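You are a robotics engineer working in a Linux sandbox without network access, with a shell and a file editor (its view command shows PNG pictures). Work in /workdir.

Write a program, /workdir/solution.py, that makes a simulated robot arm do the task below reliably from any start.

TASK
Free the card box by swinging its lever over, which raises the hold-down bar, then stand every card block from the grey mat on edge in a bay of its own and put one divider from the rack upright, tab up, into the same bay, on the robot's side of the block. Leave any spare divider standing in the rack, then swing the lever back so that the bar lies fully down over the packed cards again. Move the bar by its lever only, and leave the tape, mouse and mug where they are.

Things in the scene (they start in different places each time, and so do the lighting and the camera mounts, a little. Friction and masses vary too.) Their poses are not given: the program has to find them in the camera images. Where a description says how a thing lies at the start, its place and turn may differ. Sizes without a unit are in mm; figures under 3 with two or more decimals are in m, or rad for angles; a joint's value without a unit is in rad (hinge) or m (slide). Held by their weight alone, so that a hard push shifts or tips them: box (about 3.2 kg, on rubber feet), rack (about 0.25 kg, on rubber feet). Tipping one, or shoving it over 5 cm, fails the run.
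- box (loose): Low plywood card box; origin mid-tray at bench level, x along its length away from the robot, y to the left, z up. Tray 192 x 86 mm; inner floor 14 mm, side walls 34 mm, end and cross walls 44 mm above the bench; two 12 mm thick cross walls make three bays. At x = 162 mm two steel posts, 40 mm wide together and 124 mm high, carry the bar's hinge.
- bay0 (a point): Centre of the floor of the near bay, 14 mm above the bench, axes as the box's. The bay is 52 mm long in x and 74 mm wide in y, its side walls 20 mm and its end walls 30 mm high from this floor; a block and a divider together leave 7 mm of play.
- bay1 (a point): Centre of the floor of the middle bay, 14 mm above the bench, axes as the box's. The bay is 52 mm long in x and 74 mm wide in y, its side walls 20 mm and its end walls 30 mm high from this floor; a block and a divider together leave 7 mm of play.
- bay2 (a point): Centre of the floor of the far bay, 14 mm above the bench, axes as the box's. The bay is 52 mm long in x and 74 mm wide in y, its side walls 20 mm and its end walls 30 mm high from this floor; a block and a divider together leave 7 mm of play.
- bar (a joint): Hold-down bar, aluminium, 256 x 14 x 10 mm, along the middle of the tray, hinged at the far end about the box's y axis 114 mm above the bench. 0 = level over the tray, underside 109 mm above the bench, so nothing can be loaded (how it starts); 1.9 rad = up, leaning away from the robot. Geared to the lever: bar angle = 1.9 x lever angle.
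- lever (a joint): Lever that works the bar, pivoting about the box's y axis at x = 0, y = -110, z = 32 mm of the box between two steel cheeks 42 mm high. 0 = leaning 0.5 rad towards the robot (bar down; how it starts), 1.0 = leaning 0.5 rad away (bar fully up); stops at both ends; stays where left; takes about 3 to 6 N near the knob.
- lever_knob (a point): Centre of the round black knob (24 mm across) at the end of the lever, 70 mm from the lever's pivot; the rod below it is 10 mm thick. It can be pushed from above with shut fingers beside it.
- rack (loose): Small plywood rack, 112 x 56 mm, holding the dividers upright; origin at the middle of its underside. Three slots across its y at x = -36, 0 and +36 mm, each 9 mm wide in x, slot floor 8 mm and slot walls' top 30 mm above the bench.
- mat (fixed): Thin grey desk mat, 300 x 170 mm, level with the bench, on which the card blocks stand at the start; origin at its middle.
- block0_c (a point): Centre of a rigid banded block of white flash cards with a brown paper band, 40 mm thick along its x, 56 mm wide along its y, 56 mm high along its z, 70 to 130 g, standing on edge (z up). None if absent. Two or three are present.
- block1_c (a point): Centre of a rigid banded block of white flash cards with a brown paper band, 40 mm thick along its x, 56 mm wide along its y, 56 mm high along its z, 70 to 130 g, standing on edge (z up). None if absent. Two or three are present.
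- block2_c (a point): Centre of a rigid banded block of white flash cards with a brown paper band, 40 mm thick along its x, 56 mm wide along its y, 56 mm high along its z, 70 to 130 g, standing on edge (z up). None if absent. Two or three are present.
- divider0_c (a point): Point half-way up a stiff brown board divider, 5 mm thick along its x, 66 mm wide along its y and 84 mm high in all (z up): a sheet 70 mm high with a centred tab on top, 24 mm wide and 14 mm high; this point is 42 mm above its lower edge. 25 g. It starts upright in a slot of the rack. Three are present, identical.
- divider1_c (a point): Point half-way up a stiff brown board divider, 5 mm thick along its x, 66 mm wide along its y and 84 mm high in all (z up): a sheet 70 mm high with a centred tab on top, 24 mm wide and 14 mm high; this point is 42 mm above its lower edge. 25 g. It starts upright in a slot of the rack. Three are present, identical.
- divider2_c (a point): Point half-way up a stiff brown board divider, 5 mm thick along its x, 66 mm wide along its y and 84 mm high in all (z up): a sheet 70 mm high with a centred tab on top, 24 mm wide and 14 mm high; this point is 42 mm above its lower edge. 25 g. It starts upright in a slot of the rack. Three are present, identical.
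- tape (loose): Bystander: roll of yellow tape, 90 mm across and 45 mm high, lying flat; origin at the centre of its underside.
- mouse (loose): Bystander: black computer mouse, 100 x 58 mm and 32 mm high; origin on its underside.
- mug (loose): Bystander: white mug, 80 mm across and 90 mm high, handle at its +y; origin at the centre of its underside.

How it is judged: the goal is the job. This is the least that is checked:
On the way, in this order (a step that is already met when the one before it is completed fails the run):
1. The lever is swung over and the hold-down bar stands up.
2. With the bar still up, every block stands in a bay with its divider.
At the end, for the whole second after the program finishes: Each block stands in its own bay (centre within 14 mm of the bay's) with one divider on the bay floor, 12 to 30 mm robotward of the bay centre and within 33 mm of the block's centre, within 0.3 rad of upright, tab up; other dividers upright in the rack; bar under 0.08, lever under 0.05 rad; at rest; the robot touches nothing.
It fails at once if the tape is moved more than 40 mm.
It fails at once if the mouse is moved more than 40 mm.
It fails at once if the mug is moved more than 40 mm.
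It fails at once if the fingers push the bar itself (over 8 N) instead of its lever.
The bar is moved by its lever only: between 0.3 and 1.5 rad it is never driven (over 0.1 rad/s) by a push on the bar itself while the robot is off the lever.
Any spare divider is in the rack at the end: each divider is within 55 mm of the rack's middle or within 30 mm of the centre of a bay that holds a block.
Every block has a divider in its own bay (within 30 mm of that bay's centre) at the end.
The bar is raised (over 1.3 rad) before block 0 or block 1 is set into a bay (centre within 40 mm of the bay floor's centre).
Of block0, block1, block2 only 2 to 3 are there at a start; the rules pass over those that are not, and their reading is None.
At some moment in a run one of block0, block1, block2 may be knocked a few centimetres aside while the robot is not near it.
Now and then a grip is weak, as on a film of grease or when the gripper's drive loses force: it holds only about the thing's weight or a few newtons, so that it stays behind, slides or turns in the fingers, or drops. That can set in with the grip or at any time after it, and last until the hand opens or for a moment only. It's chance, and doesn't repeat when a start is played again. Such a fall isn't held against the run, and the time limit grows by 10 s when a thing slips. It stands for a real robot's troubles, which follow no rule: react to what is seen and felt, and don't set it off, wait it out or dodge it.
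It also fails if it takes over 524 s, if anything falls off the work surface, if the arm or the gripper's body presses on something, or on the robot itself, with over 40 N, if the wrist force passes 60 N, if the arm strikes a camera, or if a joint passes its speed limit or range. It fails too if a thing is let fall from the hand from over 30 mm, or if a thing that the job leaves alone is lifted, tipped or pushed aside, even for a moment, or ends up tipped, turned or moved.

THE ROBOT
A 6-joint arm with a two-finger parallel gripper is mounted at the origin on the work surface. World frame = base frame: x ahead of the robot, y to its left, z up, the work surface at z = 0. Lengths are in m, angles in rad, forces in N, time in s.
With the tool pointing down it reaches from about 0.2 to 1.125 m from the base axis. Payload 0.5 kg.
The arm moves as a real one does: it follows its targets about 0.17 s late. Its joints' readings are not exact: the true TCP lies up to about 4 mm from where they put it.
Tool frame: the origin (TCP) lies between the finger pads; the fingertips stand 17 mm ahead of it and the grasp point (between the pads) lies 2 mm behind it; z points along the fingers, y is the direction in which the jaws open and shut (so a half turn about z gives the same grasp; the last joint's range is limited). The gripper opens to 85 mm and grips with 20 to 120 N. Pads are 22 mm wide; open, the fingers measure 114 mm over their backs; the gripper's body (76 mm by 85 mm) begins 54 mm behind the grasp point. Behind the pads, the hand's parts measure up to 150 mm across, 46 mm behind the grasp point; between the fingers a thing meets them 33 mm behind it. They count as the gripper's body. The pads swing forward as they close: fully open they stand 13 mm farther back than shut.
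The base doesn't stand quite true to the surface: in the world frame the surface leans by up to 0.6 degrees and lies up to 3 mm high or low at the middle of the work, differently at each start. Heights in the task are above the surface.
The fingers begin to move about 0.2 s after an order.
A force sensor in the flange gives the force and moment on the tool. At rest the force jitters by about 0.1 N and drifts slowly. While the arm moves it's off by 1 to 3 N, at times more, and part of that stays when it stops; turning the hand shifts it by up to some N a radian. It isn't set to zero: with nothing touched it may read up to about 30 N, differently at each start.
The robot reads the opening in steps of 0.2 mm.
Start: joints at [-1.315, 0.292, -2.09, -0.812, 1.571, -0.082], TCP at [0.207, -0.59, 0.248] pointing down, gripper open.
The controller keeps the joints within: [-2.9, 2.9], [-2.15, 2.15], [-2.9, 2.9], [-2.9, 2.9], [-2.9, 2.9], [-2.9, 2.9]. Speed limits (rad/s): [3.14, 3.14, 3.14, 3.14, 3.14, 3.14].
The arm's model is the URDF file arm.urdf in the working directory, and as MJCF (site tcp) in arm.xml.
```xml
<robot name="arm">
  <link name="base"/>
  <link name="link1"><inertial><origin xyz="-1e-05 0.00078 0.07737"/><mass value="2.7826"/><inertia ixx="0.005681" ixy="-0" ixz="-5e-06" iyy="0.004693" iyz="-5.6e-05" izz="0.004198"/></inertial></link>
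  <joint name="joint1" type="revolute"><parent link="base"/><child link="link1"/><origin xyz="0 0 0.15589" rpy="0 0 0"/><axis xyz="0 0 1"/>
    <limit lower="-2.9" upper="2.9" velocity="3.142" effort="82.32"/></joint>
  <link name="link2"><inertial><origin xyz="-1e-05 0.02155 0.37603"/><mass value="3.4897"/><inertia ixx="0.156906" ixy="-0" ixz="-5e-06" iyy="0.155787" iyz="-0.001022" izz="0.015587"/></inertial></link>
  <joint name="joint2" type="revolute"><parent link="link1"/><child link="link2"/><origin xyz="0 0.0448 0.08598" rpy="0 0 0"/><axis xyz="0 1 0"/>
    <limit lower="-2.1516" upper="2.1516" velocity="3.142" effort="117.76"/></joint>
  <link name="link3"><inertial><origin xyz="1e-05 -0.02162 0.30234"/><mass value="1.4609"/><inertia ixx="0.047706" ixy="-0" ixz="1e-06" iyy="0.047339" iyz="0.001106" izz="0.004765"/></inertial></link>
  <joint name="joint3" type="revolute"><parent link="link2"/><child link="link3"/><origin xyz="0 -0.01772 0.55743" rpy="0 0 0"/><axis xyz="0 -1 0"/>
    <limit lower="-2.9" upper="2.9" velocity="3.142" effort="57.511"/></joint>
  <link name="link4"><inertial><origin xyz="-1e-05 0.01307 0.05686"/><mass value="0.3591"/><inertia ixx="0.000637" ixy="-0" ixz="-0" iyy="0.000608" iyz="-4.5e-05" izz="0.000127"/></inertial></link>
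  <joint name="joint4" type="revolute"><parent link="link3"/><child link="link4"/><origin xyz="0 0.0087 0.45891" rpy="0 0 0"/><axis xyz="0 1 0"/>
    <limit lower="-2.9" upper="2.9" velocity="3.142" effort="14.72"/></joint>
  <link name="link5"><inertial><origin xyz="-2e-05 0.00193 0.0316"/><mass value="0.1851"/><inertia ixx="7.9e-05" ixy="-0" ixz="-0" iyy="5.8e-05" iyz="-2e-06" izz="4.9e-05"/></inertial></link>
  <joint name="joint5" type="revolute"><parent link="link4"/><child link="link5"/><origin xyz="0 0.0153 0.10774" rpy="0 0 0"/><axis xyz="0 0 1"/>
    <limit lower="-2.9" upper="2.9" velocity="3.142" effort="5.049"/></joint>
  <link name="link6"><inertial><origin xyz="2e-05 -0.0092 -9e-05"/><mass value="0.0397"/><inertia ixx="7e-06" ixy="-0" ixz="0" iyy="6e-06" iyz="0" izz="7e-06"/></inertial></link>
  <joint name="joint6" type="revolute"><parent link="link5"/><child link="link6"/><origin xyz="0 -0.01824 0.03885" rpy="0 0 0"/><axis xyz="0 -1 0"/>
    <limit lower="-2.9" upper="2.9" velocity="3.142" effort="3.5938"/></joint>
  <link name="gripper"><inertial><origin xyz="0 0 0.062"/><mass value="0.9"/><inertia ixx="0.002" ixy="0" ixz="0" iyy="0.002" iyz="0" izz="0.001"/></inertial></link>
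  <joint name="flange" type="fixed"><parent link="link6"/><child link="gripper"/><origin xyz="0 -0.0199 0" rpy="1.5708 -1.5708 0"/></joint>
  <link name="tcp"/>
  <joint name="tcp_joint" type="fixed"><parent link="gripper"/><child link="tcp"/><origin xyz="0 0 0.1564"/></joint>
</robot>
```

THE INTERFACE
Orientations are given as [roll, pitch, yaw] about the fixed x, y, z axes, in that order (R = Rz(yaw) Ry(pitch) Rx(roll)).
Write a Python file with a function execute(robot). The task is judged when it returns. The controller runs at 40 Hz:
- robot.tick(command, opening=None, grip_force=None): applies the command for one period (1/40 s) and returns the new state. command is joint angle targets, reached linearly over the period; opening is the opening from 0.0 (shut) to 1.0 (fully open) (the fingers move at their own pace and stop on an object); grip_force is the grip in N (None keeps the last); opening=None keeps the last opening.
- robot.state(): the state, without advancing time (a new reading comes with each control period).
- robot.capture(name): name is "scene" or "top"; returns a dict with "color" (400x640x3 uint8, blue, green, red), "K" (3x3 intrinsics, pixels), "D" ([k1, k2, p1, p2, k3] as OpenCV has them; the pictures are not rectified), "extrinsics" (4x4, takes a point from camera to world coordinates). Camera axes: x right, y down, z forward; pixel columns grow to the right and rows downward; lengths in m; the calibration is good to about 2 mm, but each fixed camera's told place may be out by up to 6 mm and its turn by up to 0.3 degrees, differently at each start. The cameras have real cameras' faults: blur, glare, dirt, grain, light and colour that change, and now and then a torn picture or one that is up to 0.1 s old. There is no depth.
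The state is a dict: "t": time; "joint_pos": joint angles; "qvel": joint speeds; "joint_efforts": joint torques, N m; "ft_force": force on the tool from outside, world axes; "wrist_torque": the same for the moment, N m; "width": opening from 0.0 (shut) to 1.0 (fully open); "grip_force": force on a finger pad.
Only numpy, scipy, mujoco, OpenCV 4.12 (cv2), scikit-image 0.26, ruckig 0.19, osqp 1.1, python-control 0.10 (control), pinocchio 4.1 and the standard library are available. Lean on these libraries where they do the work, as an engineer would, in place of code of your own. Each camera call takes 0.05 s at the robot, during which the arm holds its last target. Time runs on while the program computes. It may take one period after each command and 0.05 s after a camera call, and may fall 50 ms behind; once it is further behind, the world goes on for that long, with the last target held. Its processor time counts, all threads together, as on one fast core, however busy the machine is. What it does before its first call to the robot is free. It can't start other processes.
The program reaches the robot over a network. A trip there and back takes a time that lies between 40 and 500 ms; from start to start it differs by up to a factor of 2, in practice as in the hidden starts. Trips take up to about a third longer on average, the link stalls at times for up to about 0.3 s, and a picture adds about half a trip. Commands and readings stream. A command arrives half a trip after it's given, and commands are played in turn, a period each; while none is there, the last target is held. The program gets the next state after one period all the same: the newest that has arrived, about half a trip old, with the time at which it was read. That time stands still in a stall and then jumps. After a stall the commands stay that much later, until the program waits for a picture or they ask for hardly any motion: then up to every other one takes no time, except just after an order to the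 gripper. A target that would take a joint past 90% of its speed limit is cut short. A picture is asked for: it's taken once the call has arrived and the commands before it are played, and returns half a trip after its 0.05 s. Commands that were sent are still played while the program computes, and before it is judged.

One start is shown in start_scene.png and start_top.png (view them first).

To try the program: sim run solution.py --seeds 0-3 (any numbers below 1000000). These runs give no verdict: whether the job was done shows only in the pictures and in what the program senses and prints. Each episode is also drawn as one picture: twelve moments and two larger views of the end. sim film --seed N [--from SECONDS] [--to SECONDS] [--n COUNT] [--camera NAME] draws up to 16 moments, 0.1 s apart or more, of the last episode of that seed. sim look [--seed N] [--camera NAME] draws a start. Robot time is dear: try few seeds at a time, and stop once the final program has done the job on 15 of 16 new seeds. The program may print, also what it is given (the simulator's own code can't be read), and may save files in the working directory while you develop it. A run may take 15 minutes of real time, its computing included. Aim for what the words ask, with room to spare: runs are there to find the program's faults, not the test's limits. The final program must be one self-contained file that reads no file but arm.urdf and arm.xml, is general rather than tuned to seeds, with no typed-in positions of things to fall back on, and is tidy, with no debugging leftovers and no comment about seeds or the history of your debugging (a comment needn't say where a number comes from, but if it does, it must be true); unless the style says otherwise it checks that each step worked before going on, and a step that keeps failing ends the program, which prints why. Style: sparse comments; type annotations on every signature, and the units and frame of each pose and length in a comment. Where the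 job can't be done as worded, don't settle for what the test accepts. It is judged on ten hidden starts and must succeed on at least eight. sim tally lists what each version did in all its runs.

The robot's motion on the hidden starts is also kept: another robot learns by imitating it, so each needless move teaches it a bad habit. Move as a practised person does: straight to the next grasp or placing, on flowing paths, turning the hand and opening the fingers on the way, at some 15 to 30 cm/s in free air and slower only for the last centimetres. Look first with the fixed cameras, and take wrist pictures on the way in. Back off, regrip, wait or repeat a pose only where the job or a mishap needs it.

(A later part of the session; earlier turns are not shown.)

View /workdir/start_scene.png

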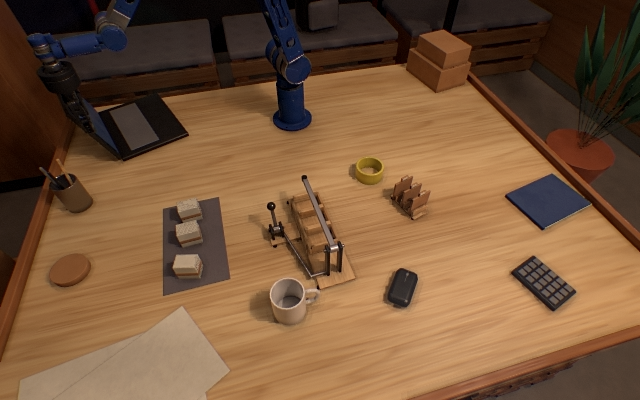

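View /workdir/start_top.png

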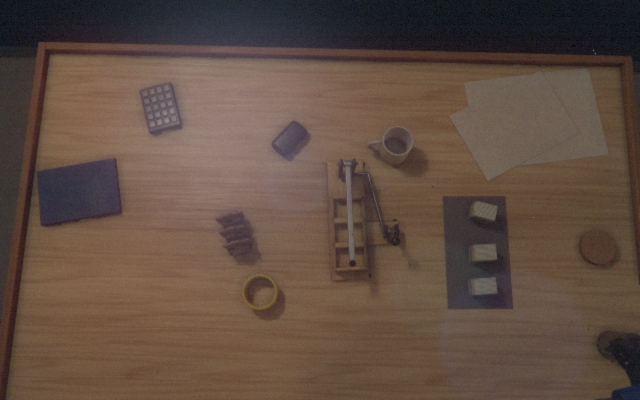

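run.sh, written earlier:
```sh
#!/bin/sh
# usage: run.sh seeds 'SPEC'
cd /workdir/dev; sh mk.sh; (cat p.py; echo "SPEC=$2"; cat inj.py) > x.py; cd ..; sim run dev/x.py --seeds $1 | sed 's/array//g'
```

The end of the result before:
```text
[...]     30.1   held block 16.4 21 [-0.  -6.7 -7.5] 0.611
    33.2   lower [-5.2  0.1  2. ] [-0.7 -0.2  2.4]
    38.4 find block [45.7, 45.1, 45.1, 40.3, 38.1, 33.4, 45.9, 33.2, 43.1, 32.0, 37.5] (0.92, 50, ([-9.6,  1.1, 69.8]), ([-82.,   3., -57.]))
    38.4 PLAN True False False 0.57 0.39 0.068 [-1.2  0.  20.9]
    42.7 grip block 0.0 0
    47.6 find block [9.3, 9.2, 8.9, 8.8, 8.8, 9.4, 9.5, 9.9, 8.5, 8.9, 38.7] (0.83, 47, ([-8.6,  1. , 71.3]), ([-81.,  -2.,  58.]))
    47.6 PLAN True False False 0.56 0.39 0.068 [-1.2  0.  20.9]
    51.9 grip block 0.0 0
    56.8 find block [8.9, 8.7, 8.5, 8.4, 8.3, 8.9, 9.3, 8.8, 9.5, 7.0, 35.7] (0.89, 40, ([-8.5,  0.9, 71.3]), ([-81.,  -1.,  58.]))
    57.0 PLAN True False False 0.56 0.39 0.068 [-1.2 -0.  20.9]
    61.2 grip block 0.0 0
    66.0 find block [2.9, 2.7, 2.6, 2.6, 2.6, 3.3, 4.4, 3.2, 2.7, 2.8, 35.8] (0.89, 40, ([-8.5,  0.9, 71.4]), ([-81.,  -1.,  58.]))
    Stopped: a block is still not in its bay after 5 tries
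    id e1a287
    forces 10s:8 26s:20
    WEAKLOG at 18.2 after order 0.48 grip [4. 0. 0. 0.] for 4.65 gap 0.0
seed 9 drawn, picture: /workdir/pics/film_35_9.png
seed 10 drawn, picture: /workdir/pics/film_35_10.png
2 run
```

```bash
cd /workdir; sim film --seed 10 --from 17 --to 44 --n 16; cd dev; python pl.py 299822 48 56; cat > t18.py <<'E'
from pl import *
from p import *
ims=[]
for h in sys.argv[1:]:
  T,C,D=pickle.load(open(f'dev/data/r_{h}.pkl','rb'))
  for L in D['looks']:
    if 'found' in L:
        for k in (0,1):
            c=C[L['i']-1+k][2]; v=View(c,D['cams'][k])
            ims.append(crop(c,v,[(BLOCK+BAND if L['thing']=='block' else DIVIDER,L['found'])],L['found'][:3,3],39,6))
sheet(ims[:16],4)
E
python t18.py e1a287
```

View /tmp/m.png

View /tmp/pl.png

```text
picture: /workdir/pics/part_0_10.png
```

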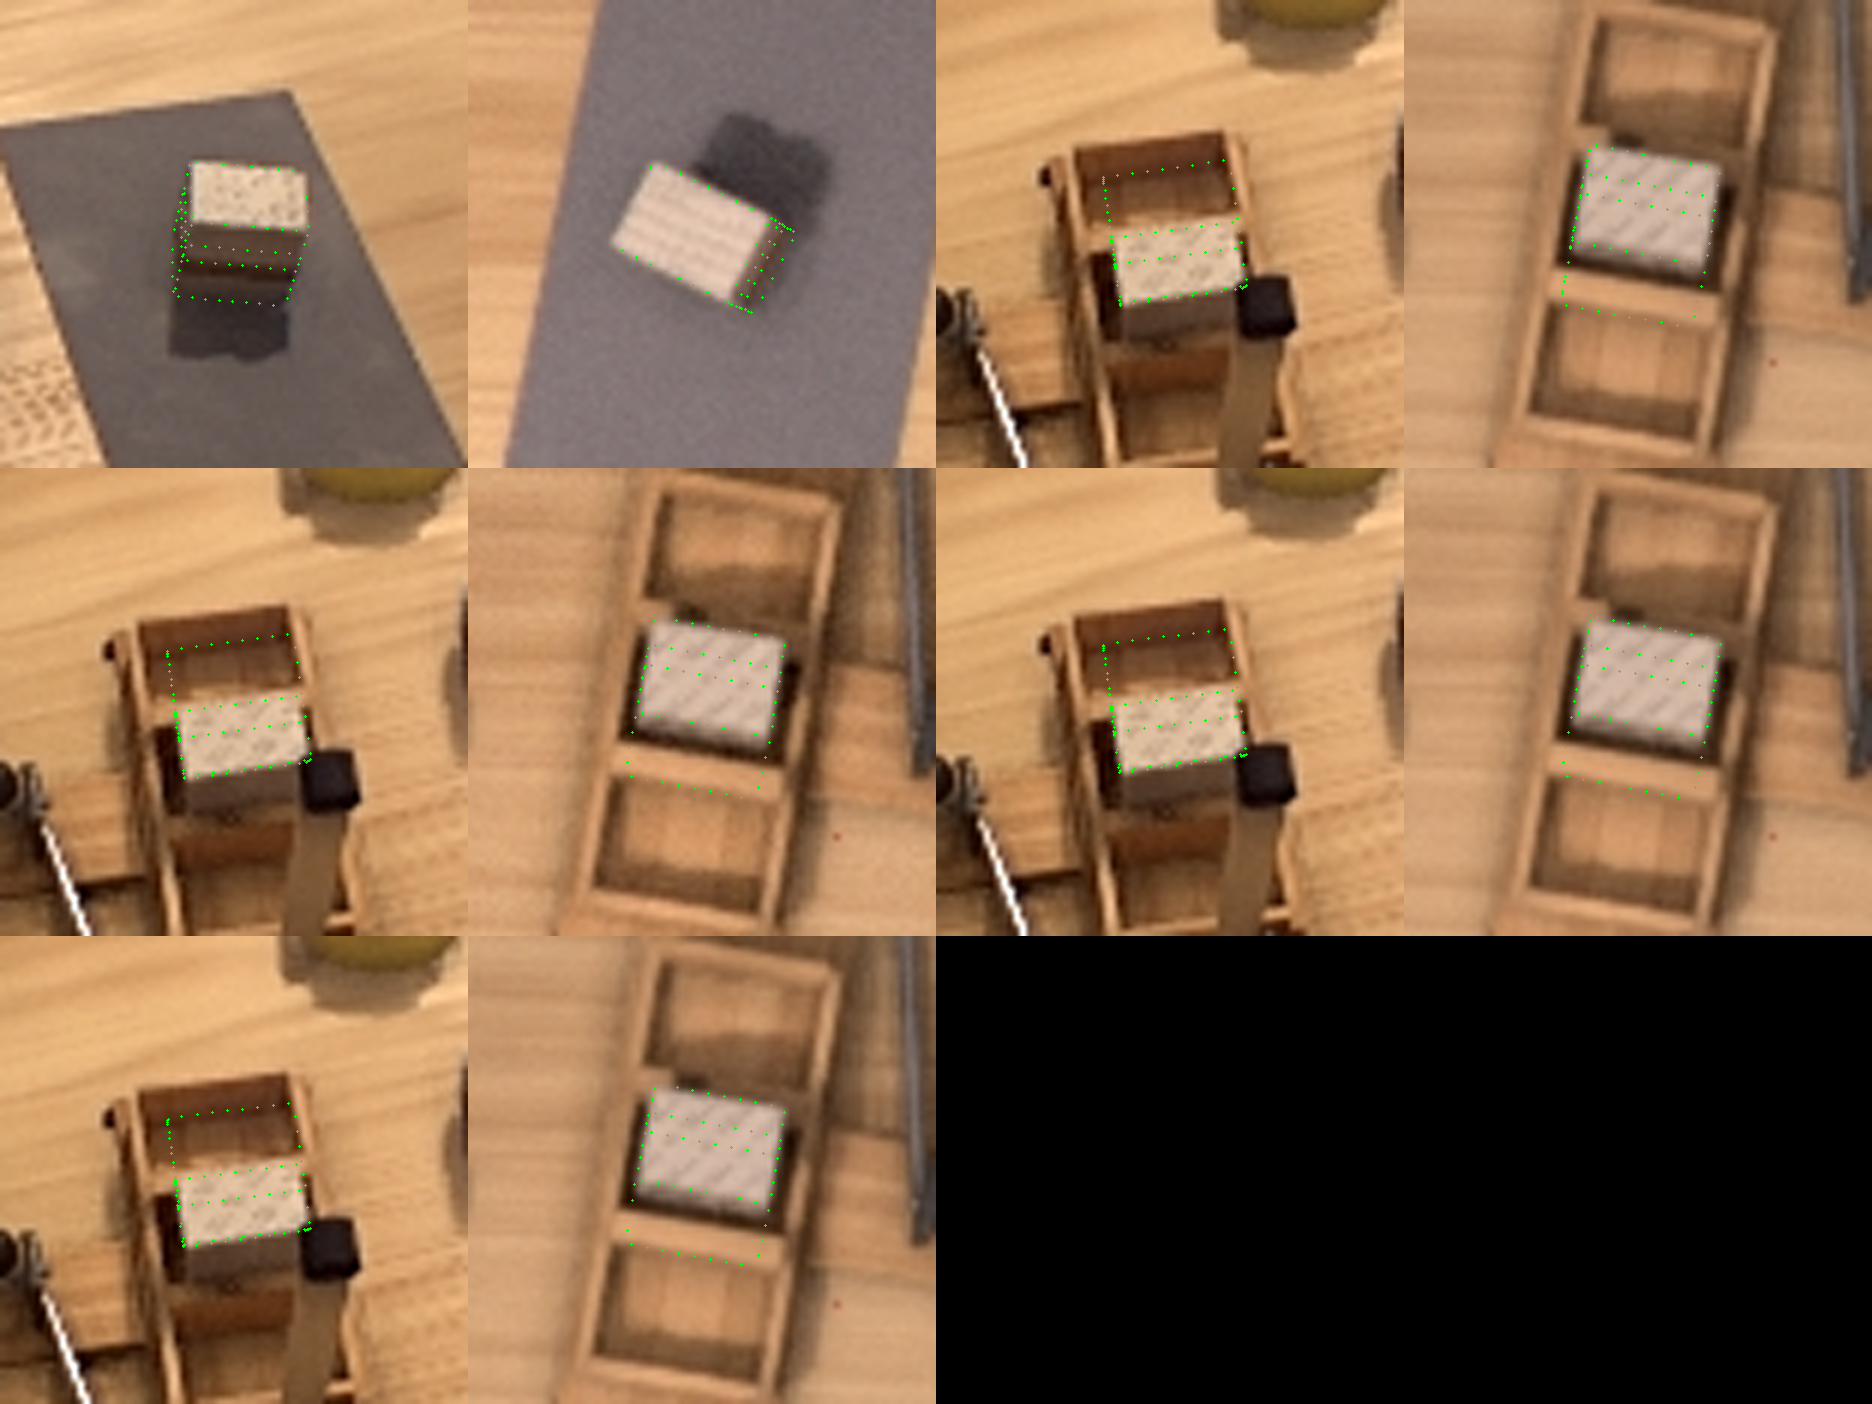

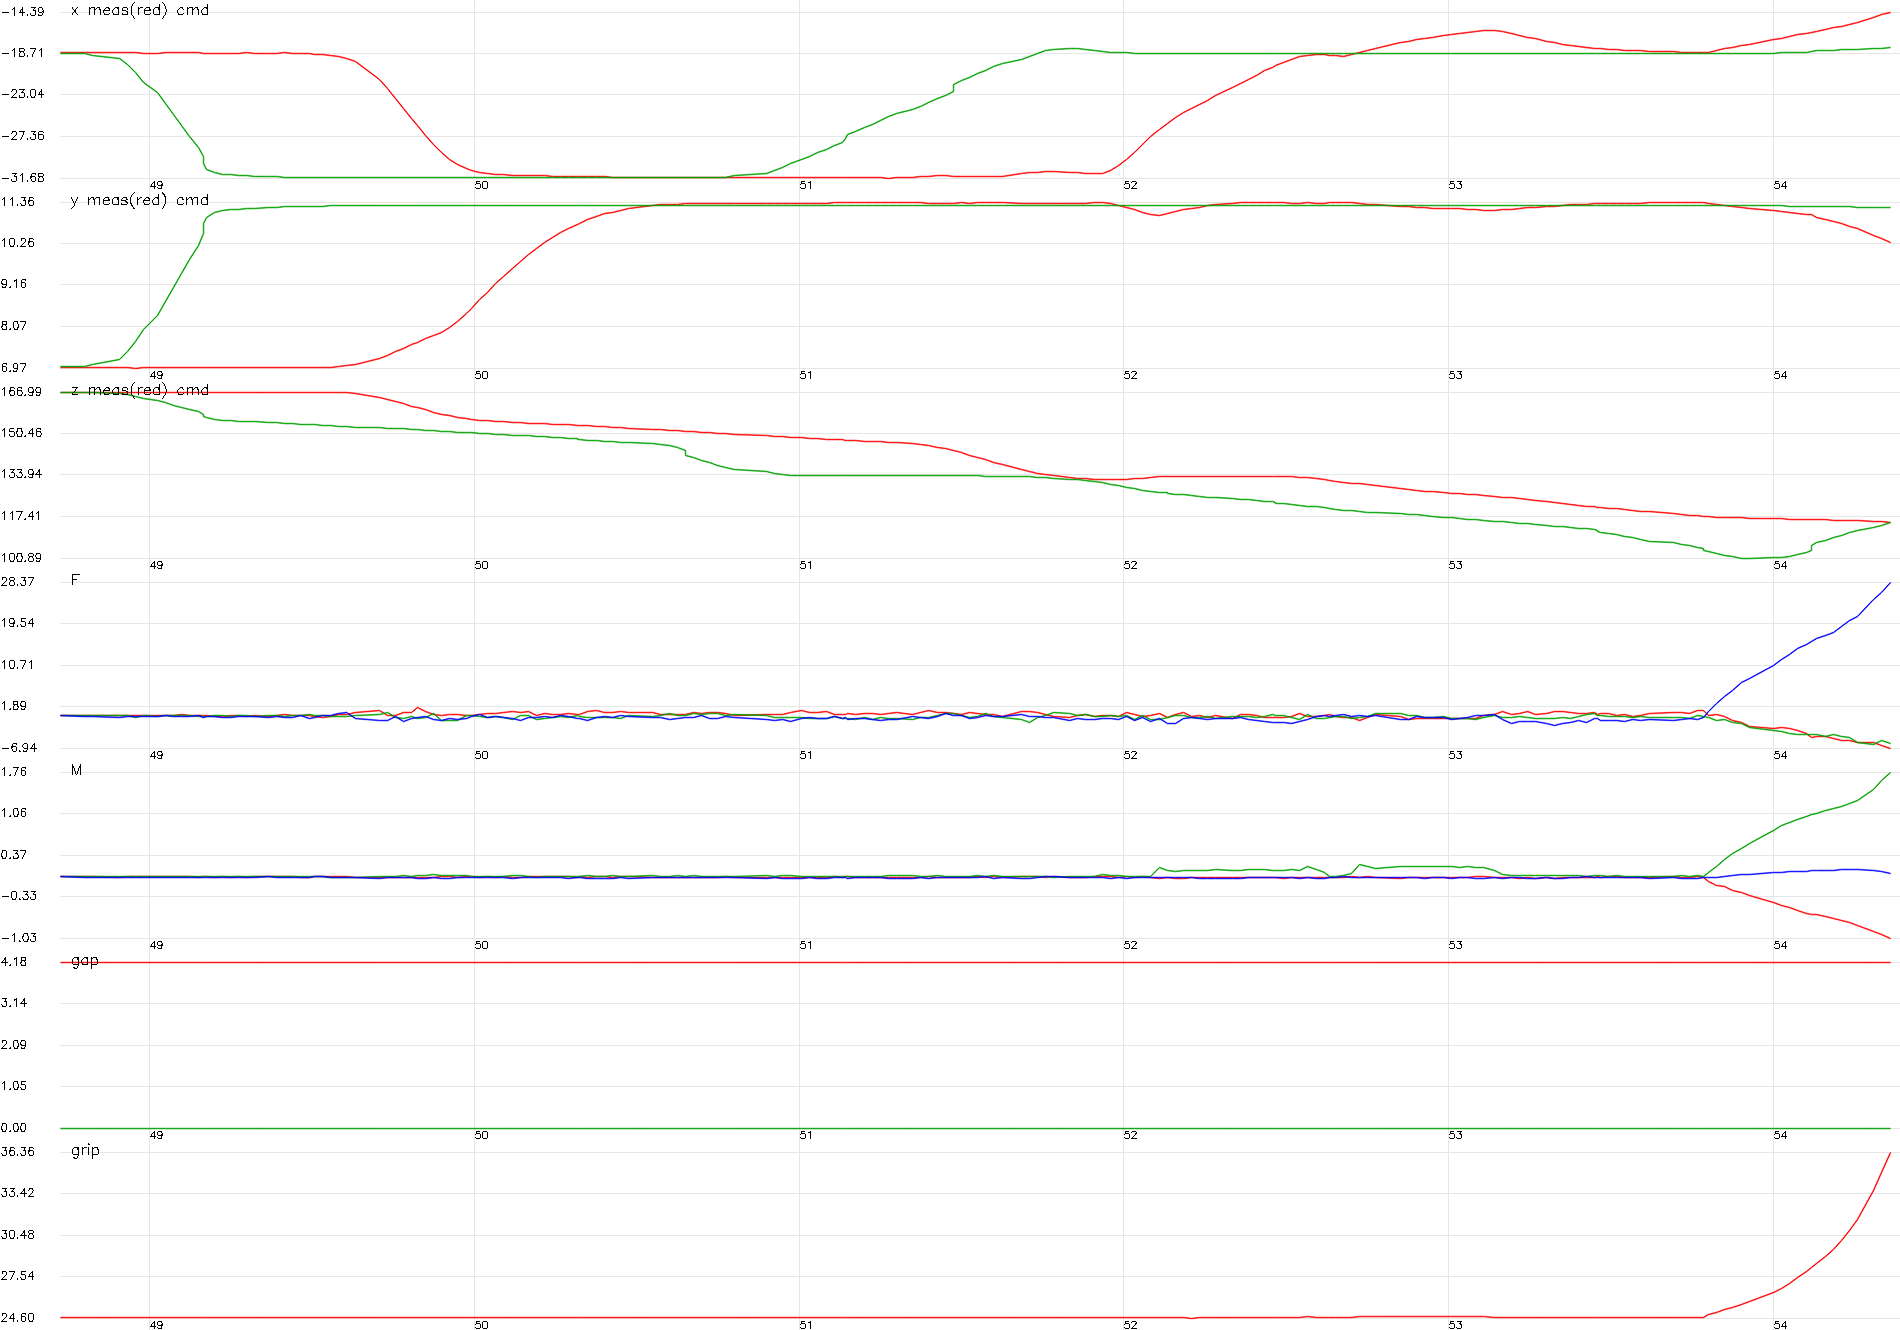

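```bash
cd /workdir/dev; python - <<'E'
from ed import F
f=F('vis.py')
f.sub('''def flat(xy''','''def surface(view: View, parts: Sequence[Part], frame: Array, blockers: Sequence[Part]) -> Array:
    """Pixels spread over what is visible of a thing's faces."""
    grid = np.stack(np.meshgrid(*[np.linspace(-0.8, 0.8, 5)] * 2), -1).reshape(-1, 2)
    points = [apply(frame @ part.frame, np.insert(grid, axis, side, 1) * part.half)
              for part in parts[:1] for axis in range(3) for side in (-1, 1)
              if np.delete(part.half, axis).min() > 4 * MM
              and side * local(frame @ part.frame, view.eye)[axis] > 0.2 * distance(frame, view.frame)]
    points = np.vstack([frame[:3, 3], *points])
    return view.project(points[~hidden(points, view.eye, blockers)])


def greyness(view: View, pixels: Array) -> Array:
    """Log of blue over red, which is 0 for the bench and changes little in shadow."""
    return view.sample(pixels, view.log) @ [1, 0, -1] if len(pixels) else np.zeros(0)


def flat(xy''').save()
f=F('job.py')
f.sub("        self.earlier = dict(zip(CAMERAS, views))\n        fixtures","        self.first = dict(zip(CAMERAS, views))\n        self.before = views[0]  # the last scene view in which the hand held nothing\n        fixtures")
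f.sub("        log('survey'","        self.card_grey = [np.median(greyness(view, surface(view, BLOCK, blocks[0].frame, ()))) for view in views]\n        log('survey'")
f.sub("self.earlier[name].frame","self.first[name].frame").sub("since(self.earlier[name]) for name in CAMERAS[::-1]","since(self.first[name]) for name in CAMERAS[::-1]").sub('self.earlier["scene"]','self.before')
f.between("        views = [self.look(name) for name in CAMERAS]","    def stowed_in",'''        views = [self.look(name) for name in CAMERAS]
        keep(self,thing,mishap,views)  # DEV
        thing.frame = self.relocate(thing, mishap, views)
        note(found=thing.frame,thing=thing.name)  # DEV
        thing.bay = self.stowed_in(thing)
        self.before = views[0]

    def likeness(self, thing: Thing, views: Sequence[View], seen: Fit, blockers: Sequence[Part]) -> float:
        """The evidence of a fit's edges, scaled down by the share of its faces that do not look the part."""
        right = []
        for view, card in zip(views, self.card_grey):
            pixels = surface(view, thing.solid, seen.frame, blockers)
            right.append((greyness(view, pixels) > 0.35 * card) == thing.is_block)
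            if view.change is not None and len(pixels):
                right[-1] &= np.linalg.norm(view.sample(pixels, view.change), axis=1) > 0.1
        share = np.concatenate(right).sum() / max(10, sum(map(len, right)))
        return max(seen.score, 0.0) * math.sqrt(max(seen.quality, 0.0)) * share ** 2 * self.fits_in(thing, seen.frame)

    def relocate(self, thing: Thing, mishap: Dropped, views: Sequence[View]) -> Array:
        """The thing's pose: lying somewhere near, caught on what it fell onto, or where it was."""
        new = [view.since(self.first[name]) for name, view in zip(CAMERAS, views)]
        blockers = self.blockers(thing)
        near = area(pose(mishap.frame[:3, 3]), (-300, 300), (-300, 300))
        if thing.is_block:
            shapes = [({56: rectangle(20, 28)}, [pose((0, 0, 28 * MM))], np.pi),
                      ({40: rectangle(28, 28)}, [pose((0, 0, 20 * MM), pitch=np.pi / 2)], np.pi / 2)]
        else:
            lying = pose((7 * MM, 0, 2.5 * MM), pitch=np.pi / 2)
            shapes = [({4: rectangle(34, 34)}, [pose(yaw=k * np.pi / 2) @ lying for k in range(4)], np.pi / 2)]
        guesses = [place @ way for lines, ways, turn in shapes
                   for place in search(new, lines, np.arange(0, turn, 0.1), 14, near) for way in ways]
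        fits = [fit(new, thing.solid, g, flat(4 * MM, 0.08), blockers, 300) for g in guesses if self.fits_in(thing, g, 12 * MM)]
        loose = (3 * MM,) * 3 + (0.08,) * 3
        fits += [fit(new, thing.solid, frame, loose, blockers, 400)
                 for frame in falls(thing.solid, mishap.frame, mishap.velocity, self.surroundings(thing), 90)]
        fits = sorted(fits, key=lambda f: -self.likeness(thing, new, f, blockers))[:5]
        sheet = pose((0, 0, -7 * MM))
        turns = [sheet @ pose(roll=k * np.pi / 2) @ np.linalg.inv(sheet) for k in range(1 if thing.is_block else 4)]
        fits += [fit(new, thing.solid, f.frame @ turn, loose, blockers, 2500) for f in fits for turn in turns]
        stayed = fit(views, thing.solid, thing.frame, (2 * MM,) * 3 + (0.04,) * 3, blockers)
        ranked = [(self.likeness(thing, new, f, blockers), f) for f in fits] + [(self.likeness(thing, views, stayed, blockers), stayed)]
        value, best = max(ranked, key=lambda entry: entry[0])
        log('find',thing.name,[round(float(v),1) for v,f in ranked],round(best.quality,2),round(best.seen),local(self.box,best.frame[:3,3])*1e3,(best.frame[2,:3]*100).round())  # DEV
        if value < 1.0:
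            raise Failure(f"the {thing.name} cannot be found again")
        level = settled(best.frame, thing.half)
        frame = best.frame if level is None else fit(views, thing.solid, level, flat(1.5 * MM, 0.03), blockers).frame
        return self.band_level(frame, views[0], blockers) if thing.is_block else frame

    @staticmethod
    def band_level(block: Array, view: View, blockers: Sequence[Part]) -> Array:
        """Of the four poses of a block that have the same shape, the one that puts its band where brown is seen."""
        def band_grey(frame: Array) -> float:
            points = apply(frame, [[x, y, -5.5 * MM] for x in (-20 * MM, 20 * MM) for y in np.linspace(-24, 24, 9) * MM])
            points = points[~hidden(points, view.eye, [*blockers, *placed(BLOCK, frame)])]
            return float(greyness(view, view.project(points)).mean()) if len(points) else np.inf

        upright_first = sorted((block @ pose(roll=k * np.pi / 2) for k in range(4)), key=tilt)
        return min(upright_first, key=band_grey)

''')
f.between("    def fits_in(","    def find(",'''    def fits_in(self, thing: Thing, frame: Array, slack: float = 5 * MM) -> bool:
        """Whether the thing could be at this pose without sinking over `slack` m into the bench or another thing."""
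        points = apply(frame, skin(thing.solid))
        others = self.surroundings(thing)[:-len(self.bystanders)]
        return min(points[:, 2].min(), clearance(points, others)) > -slack

''')
f.sub('''            return [(-6, 45, 0.2), (-6, 33, 0.06), (-6, 25, CREEP), (-1, 7, 0.04), (1.5, 4, 0.015), (1.5, 2, 0.01)]
        down = [(0, 32, 0.03), (0, 15, 0.011), (0, 4, 0.025), (0, 0, 0.01)]''','''            proven = plan.across and tilt(plan.held) < 0.05 and any(block.bay is not None for block in self.blocks)
            return [(-6, 45, 0.2), (-6, 33, 0.06), (-6, 25, 0.04 if proven else 0.005), (-1, 7, 0.04), (2, 4, 0.015), (2, 2, 0.01)]
        down = [(0, 32, 0.03), (0, 23, 0.025 if plan.across else CREEP), (0, 12, CREEP), (0, 3, 0.025), (0, 0, 0.01)]''')
f.sub("CREEP = 0.007  # m/s where the way may be blocked: a touch is felt up to 0.9 s late","CREEP = 0.008  # m/s where the way may be blocked: the arm goes on for about a second after a touch").sub("TRIES = 5","TRIES = 6")
f.save()
f=F('rec.py').sub("j.earlier.values","j.first.values")
f.s+='''def keep(j,thing,mishap,views):
    DBG.setdefault('finds',[]).append(dict(i=len(REC.C)-2,k=(j.blocks+j.dividers).index(thing),frame=mishap.frame,vel=mishap.velocity,look=len(DBG['looks'])-1,card=j.card_grey))
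'''
f.save()
E
sh run.sh 9-11 "{'299822':[('divider','shift',(0,6,0)),('divider','drop',130)],'e1a287':[('block','drop',130),('divider','drop',140)],'ac7335':[('block','drop',190),('block','drop',60),('divider','drop',50)]}" | grep -v -E "track|held|rack"
```

```text
seed 9: ran (102.32 s, 6.62 s of it while the program computed)
  peaks (forces smoothed over 0.04 s; joint_speed as a share of its limit): {'wrist_N': 39.1, 'joint_speed': 0.58}
  printed:
    3.5 survey [0.54, 0.53, 0.94, 1.06, 0.43] [1.0, 0.99, 0.25, 0.21]
    8.4 hand 0.93 [3.5 3.8 1.6]
    14.4 lever 1.0 20.7 0.49
    16.5 grip block 39.2 23
    24.3   lower [-2.5 -0.1  1. ] [ 0.3 -0.7  2.5]
    30.1 grip block 39.2 24
    36.2   lower [-2.5  0.3  1.2] [0.3 0.2 2.4]
    42.0 grip divider 4.2 26
    42.0 INJECT shift (0, 6, 0)
    46.0   block 0.99 20 -25.2 [-5.   8.8 42. ]
    50.8   lower [-1.6 -0.4  7.9] [ 1.1 -0.1 18.7]
    50.8 BLOCKED 18.7 [-0.  3.  0.] [-1.6 -0.4  7.9 -0.3  0.4  0.1]
    53.2   block 0.9 19 -14.4 [ 5.7  7.5 42. ]
    56.0   lower [-1.7 -2.1  7.6] [ 0.9 -0.1 19. ]
    56.0 BLOCKED 19.0 [0. 0. 0.] [-1.7 -2.1  7.6 -0.3  0.4  0. ]
    58.5   block 0.88 19 -14.3 [ 5.7  7.5 42. ]
    61.2   lower [-1.6 -2.5  6.2] [ 0.7 -0.  18.9]
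    61.2 BLOCKED 18.9 [ 0. -3.  0.] [-1.6 -2.5  6.2 -0.2  0.4  0. ]
    63.5   block 0.91 19 -14.4 [ 5.7  7.5 42. ]
    67.7   lower [-0.7  0.1  0.3] [-0.  -0.3  0.5]
    71.7 grip divider 4.2 24
    73.0 INJECT drop
    74.2 LOST [ -95.1 -102.2  108.8] [ 21.4 176.1 198.8]
    79.4 find divider [22.0, 21.2, 19.9, 19.8, 18.6, 23.1, 20.3, 19.5, 18.6, 23.1, 20.5, 19.5, 19.0, 20.6, 19.5, 18.8, 22.9, 20.4, 19.2, 18.6, 23.0, 18.6, 22.9, 20.4, 19.1, 1.1] 0.55 56 [-17.3 193.1   2.1] [-100.   -5.   -2.]
    79.7 PLAN False False True 0.0 0.0 0.078 [-6.9 -0.  18. ]
    86.3   bench [-0.2 -0.  -3. ] 3.9
    88.7 grip divider 64.5 21
    94.3   lower [ 1.3 -0.7  2.5] [-0.1 -0.4  3.6]
    100.5 find divider [18.4, 18.3, 18.3, 18.2, 18.2, 19.3, 15.6, 13.0, 14.5, 19.0, 15.5, 13.1, 14.4, 17.9, 13.6, 11.7, 12.7, 18.0, 15.5, 11.7, 12.7, 18.2, 15.5, 13.1, 14.2, 1.5] 0.54 49 [ 48.8 144.1   6.8] [-100.   -3.   -1.]
    Stopped: the fingers have no room to take the divider where it lies
    id 299822
    forces 11s:9 31s:8 51s:41 56s:29 61s:27 86s:29
    WEAKLOG at 73.7 after order 0.56 grip [0. 0. 0. 0.] for 5.95 gap 0.0
seed 10: ran (76.88 s, 9.19 s of it while the program computed)
  peaks (forces smoothed over 0.04 s; joint_speed as a share of its limit): {'wrist_N': 10.64, 'joint_speed': 0.69}
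  printed:
    3.1 survey [0.71, 0.61, 1.02, 1.21, 0.74] [1.0, 0.88, 0.23, 0.12]
    7.6 hand 0.87 [ 3.1  4.2 -1.8]
    14.1 lever 1.0 16.5 0.57
    16.1 grip block 39.2 23
    17.2 INJECT drop
    18.2 LOST [  47.9 -156.4   87.8] [ -9.5 123.  139.8]
    22.7 find block [37.2, 15.8, 15.3, 10.7, 8.5, 38.0, 17.7, 19.9, 10.9, 0.0, 13.7] 1.03 43 [-68.8 310.3  28.1] [ -0.  -0. 100.]
    22.8 PLAN True False False 0.0 0.0 0.068 [-0.  -0.  21.2]
    26.4 grip block 55.1 22
    33.6   lower [-5.   0.9  3. ] [-0.7 -0.2  2.4]
    39.1 find block [30.8, 28.0, 27.5, 22.2, 21.7, 30.7, 30.6, 31.6, 22.4, 24.0, 27.8] 1.22 31 [ 4.6  1.3 41.8] [  1.  -2. 100.]
    42.0  refound 0.33 26 185.5
    46.7 find block [15.4, 6.4, 5.4, 5.0, 2.2, 20.9, 0.0, 10.8, 7.5, 0.0, 0.9] 0.99 49 [-64.6 152.4  19.4] [-99.  -3.  11.]
    46.8 PLAN True False False 0.79 0.79 0.068 [-2.2  0.  20.2]
    50.0 grip block 55.3 25
    57.5   lower [-1.8 -0.1  1.3] [0.3 0.1 2.5]
    62.9 find block [34.1, 32.8, 30.8, 30.0, 29.2, 27.9, 31.7, 30.0, 31.3, 26.6, 29.4] 1.19 30 [-58.4   1.5  40.2] [ -4.  -1. 100.]
    67.9 grip divider 4.2 25
    69.1 INJECT drop
    70.2 LOST [ -8.7 151.3 117.6] [  71.2 -148.7  207.5]
    75.2 find divider [8.5, 7.9, 7.1, 6.2, 5.8, 11.1, 0.0, 9.8, 0.0, 0.0, 5.4, 0.0, 5.6, 10.0, 0.0, 0.0, 0.0, 9.9, 6.6, 11.0, 5.3, 0.0, 7.1, 0.0, 0.0, 5.4] 0.4 61 [  71.9 -174.     8.1] [-100.   -5.   -8.]
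    Stopped: the fingers have no room to take the divider where it lies
    id e1a287
    forces 10s:9 16s:9 51s:10
    WEAKLOG at 17.9 after order 0.52 grip [4.3 0.  0.  0. ] for 4.89 gap 0.0
    WEAKLOG at 69.8 after order 0.44 grip [0. 0. 0. 0.] for 3.47 gap 0.0
seed 11: ran (101.52 s, 12.0 s of it while the program computed)
  peaks (forces smoothed over 0.04 s; joint_speed as a share of its limit): {'wrist_N': 8.45, 'joint_speed': 0.58}
  printed:
    3.1 survey [0.78, 0.56, 0.86, 0.98, 0.65] [1.0, 0.98, 0.68, 0.12]
    7.2 hand 0.8 [-2.  -1.4  2.1]
    12.9 lever 1.0 19.8 0.77
    14.9 grip block 39.4 21
    16.3 INJECT drop
    17.3 LOST [ 69.  197.3 136.9] [  56.5 -146.3  188.9]
    22.1 find block [10.5, 3.8, 3.0, 2.9, 2.1, 12.4, 0.2, 0.0, 3.0, 4.1, 0.0] 0.6 47 [  50.  -162.8   25.3] [ -5.  -1. 100.]
    25.5 grip block 39.2 22
    26.2 INJECT drop
    27.1 LOST [ -0.7  10.9 110.2] [  49.6 -151.7  162.2]
    31.7 find block [12.8, 12.8, 9.6, 8.1, 5.9, 14.1, 14.8, 0.0, 0.0, 0.6, 7.6] 0.75 47 [ 170.  -346.    26.3] [ -0.   4. 100.]
    31.8 PLAN True False False 0.0 0.0 0.068 [ 0.  -0.  21.2]
    35.8 grip block 55.1 22
    43.2   lower [-1.9  0.2 -0.2] [0.9 0.6 2.5]
    48.4 find block [25.7, 24.4, 23.8, 23.1, 21.9, 25.9, 24.0, 24.0, 25.5, 21.8, 23.0] 1.13 26 [69.9  1.2 39.7] [ -4.  -1. 100.]
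    51.1  refound 0.41 28 162.6
    55.2 find block [8.7, 8.1, 3.4, 2.5, 1.8, 0.0, 0.6, 3.6, 0.0, 0.0, 0.0] 0.61 47 [  41.6 -163.9   28. ] [  0.   0. 100.]
    58.5 grip block 39.2 22
    63.8   lower [-0.3  0.2  0.2] [1.7 0.3 2.5]
    69.1 grip block 39.2 21
    74.9   lower [-0.7  1.1 -0.6] [1.6 0.2 2.6]
    79.8 grip divider 4.2 26
    80.4 INJECT drop
    81.5 LOST [  7.2 -11.   91.8] [-139.4  232.1  181.8]
    86.8 find divider [11.0, 10.7, 10.1, 9.3, 9.2, 12.3, 7.0, 13.0, 9.8, 0.0, 9.6, 7.0, 12.0, 16.2, 11.2, 11.3, 11.0, 9.1, 0.0, 15.4, 11.3, 23.7, 11.5, 19.3, 12.9, 7.1] 0.59 61 [-100.   259.9   24.2] [-96.   8. -29.]
    86.8 PLAN False False False 0.3 0.0 0.078 [-0.6 -0.  18. ]
    90.3 grip divider 64.7 25
    94.3   lower [0.1 0.8 0.1] [-1.  -0.3  3.6]
    99.9 find divider [14.8, 14.4, 13.8, 12.8, 12.7, 15.3, 8.4, 10.9, 9.8, 14.7, 8.8, 13.1, 9.8, 14.8, 9.2, 13.0, 9.7, 14.5, 8.6, 11.9, 10.1, 14.8, 9.1, 12.0, 9.7, 1.8] 0.45 61 [-14.7 285.2   9. ] [-99.   8. -14.]
    Stopped: the fingers have no room to take the divider where it lies
    id ac7335
    forces 9s:9 16s:9 59s:9 70s:10
    WEAKLOG at 17.0 after order 0.5 grip [4.8 0.  0.  0. ] for 5.2 gap 0.0
    WEAKLOG at 26.7 after order 0.38 grip [0. 0. 0. 0.] for 5.07 gap 0.0
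    WEAKLOG at 81.0 after order 0.38 grip [0. 0. 0. 0.] for 5.74 gap 0.0
seed 9 drawn, picture: /workdir/pics/film_38_9.png
seed 10 drawn, picture: /workdir/pics/film_38_10.png
seed 11 drawn, picture: /workdir/pics/film_38_11.png
3 run
```

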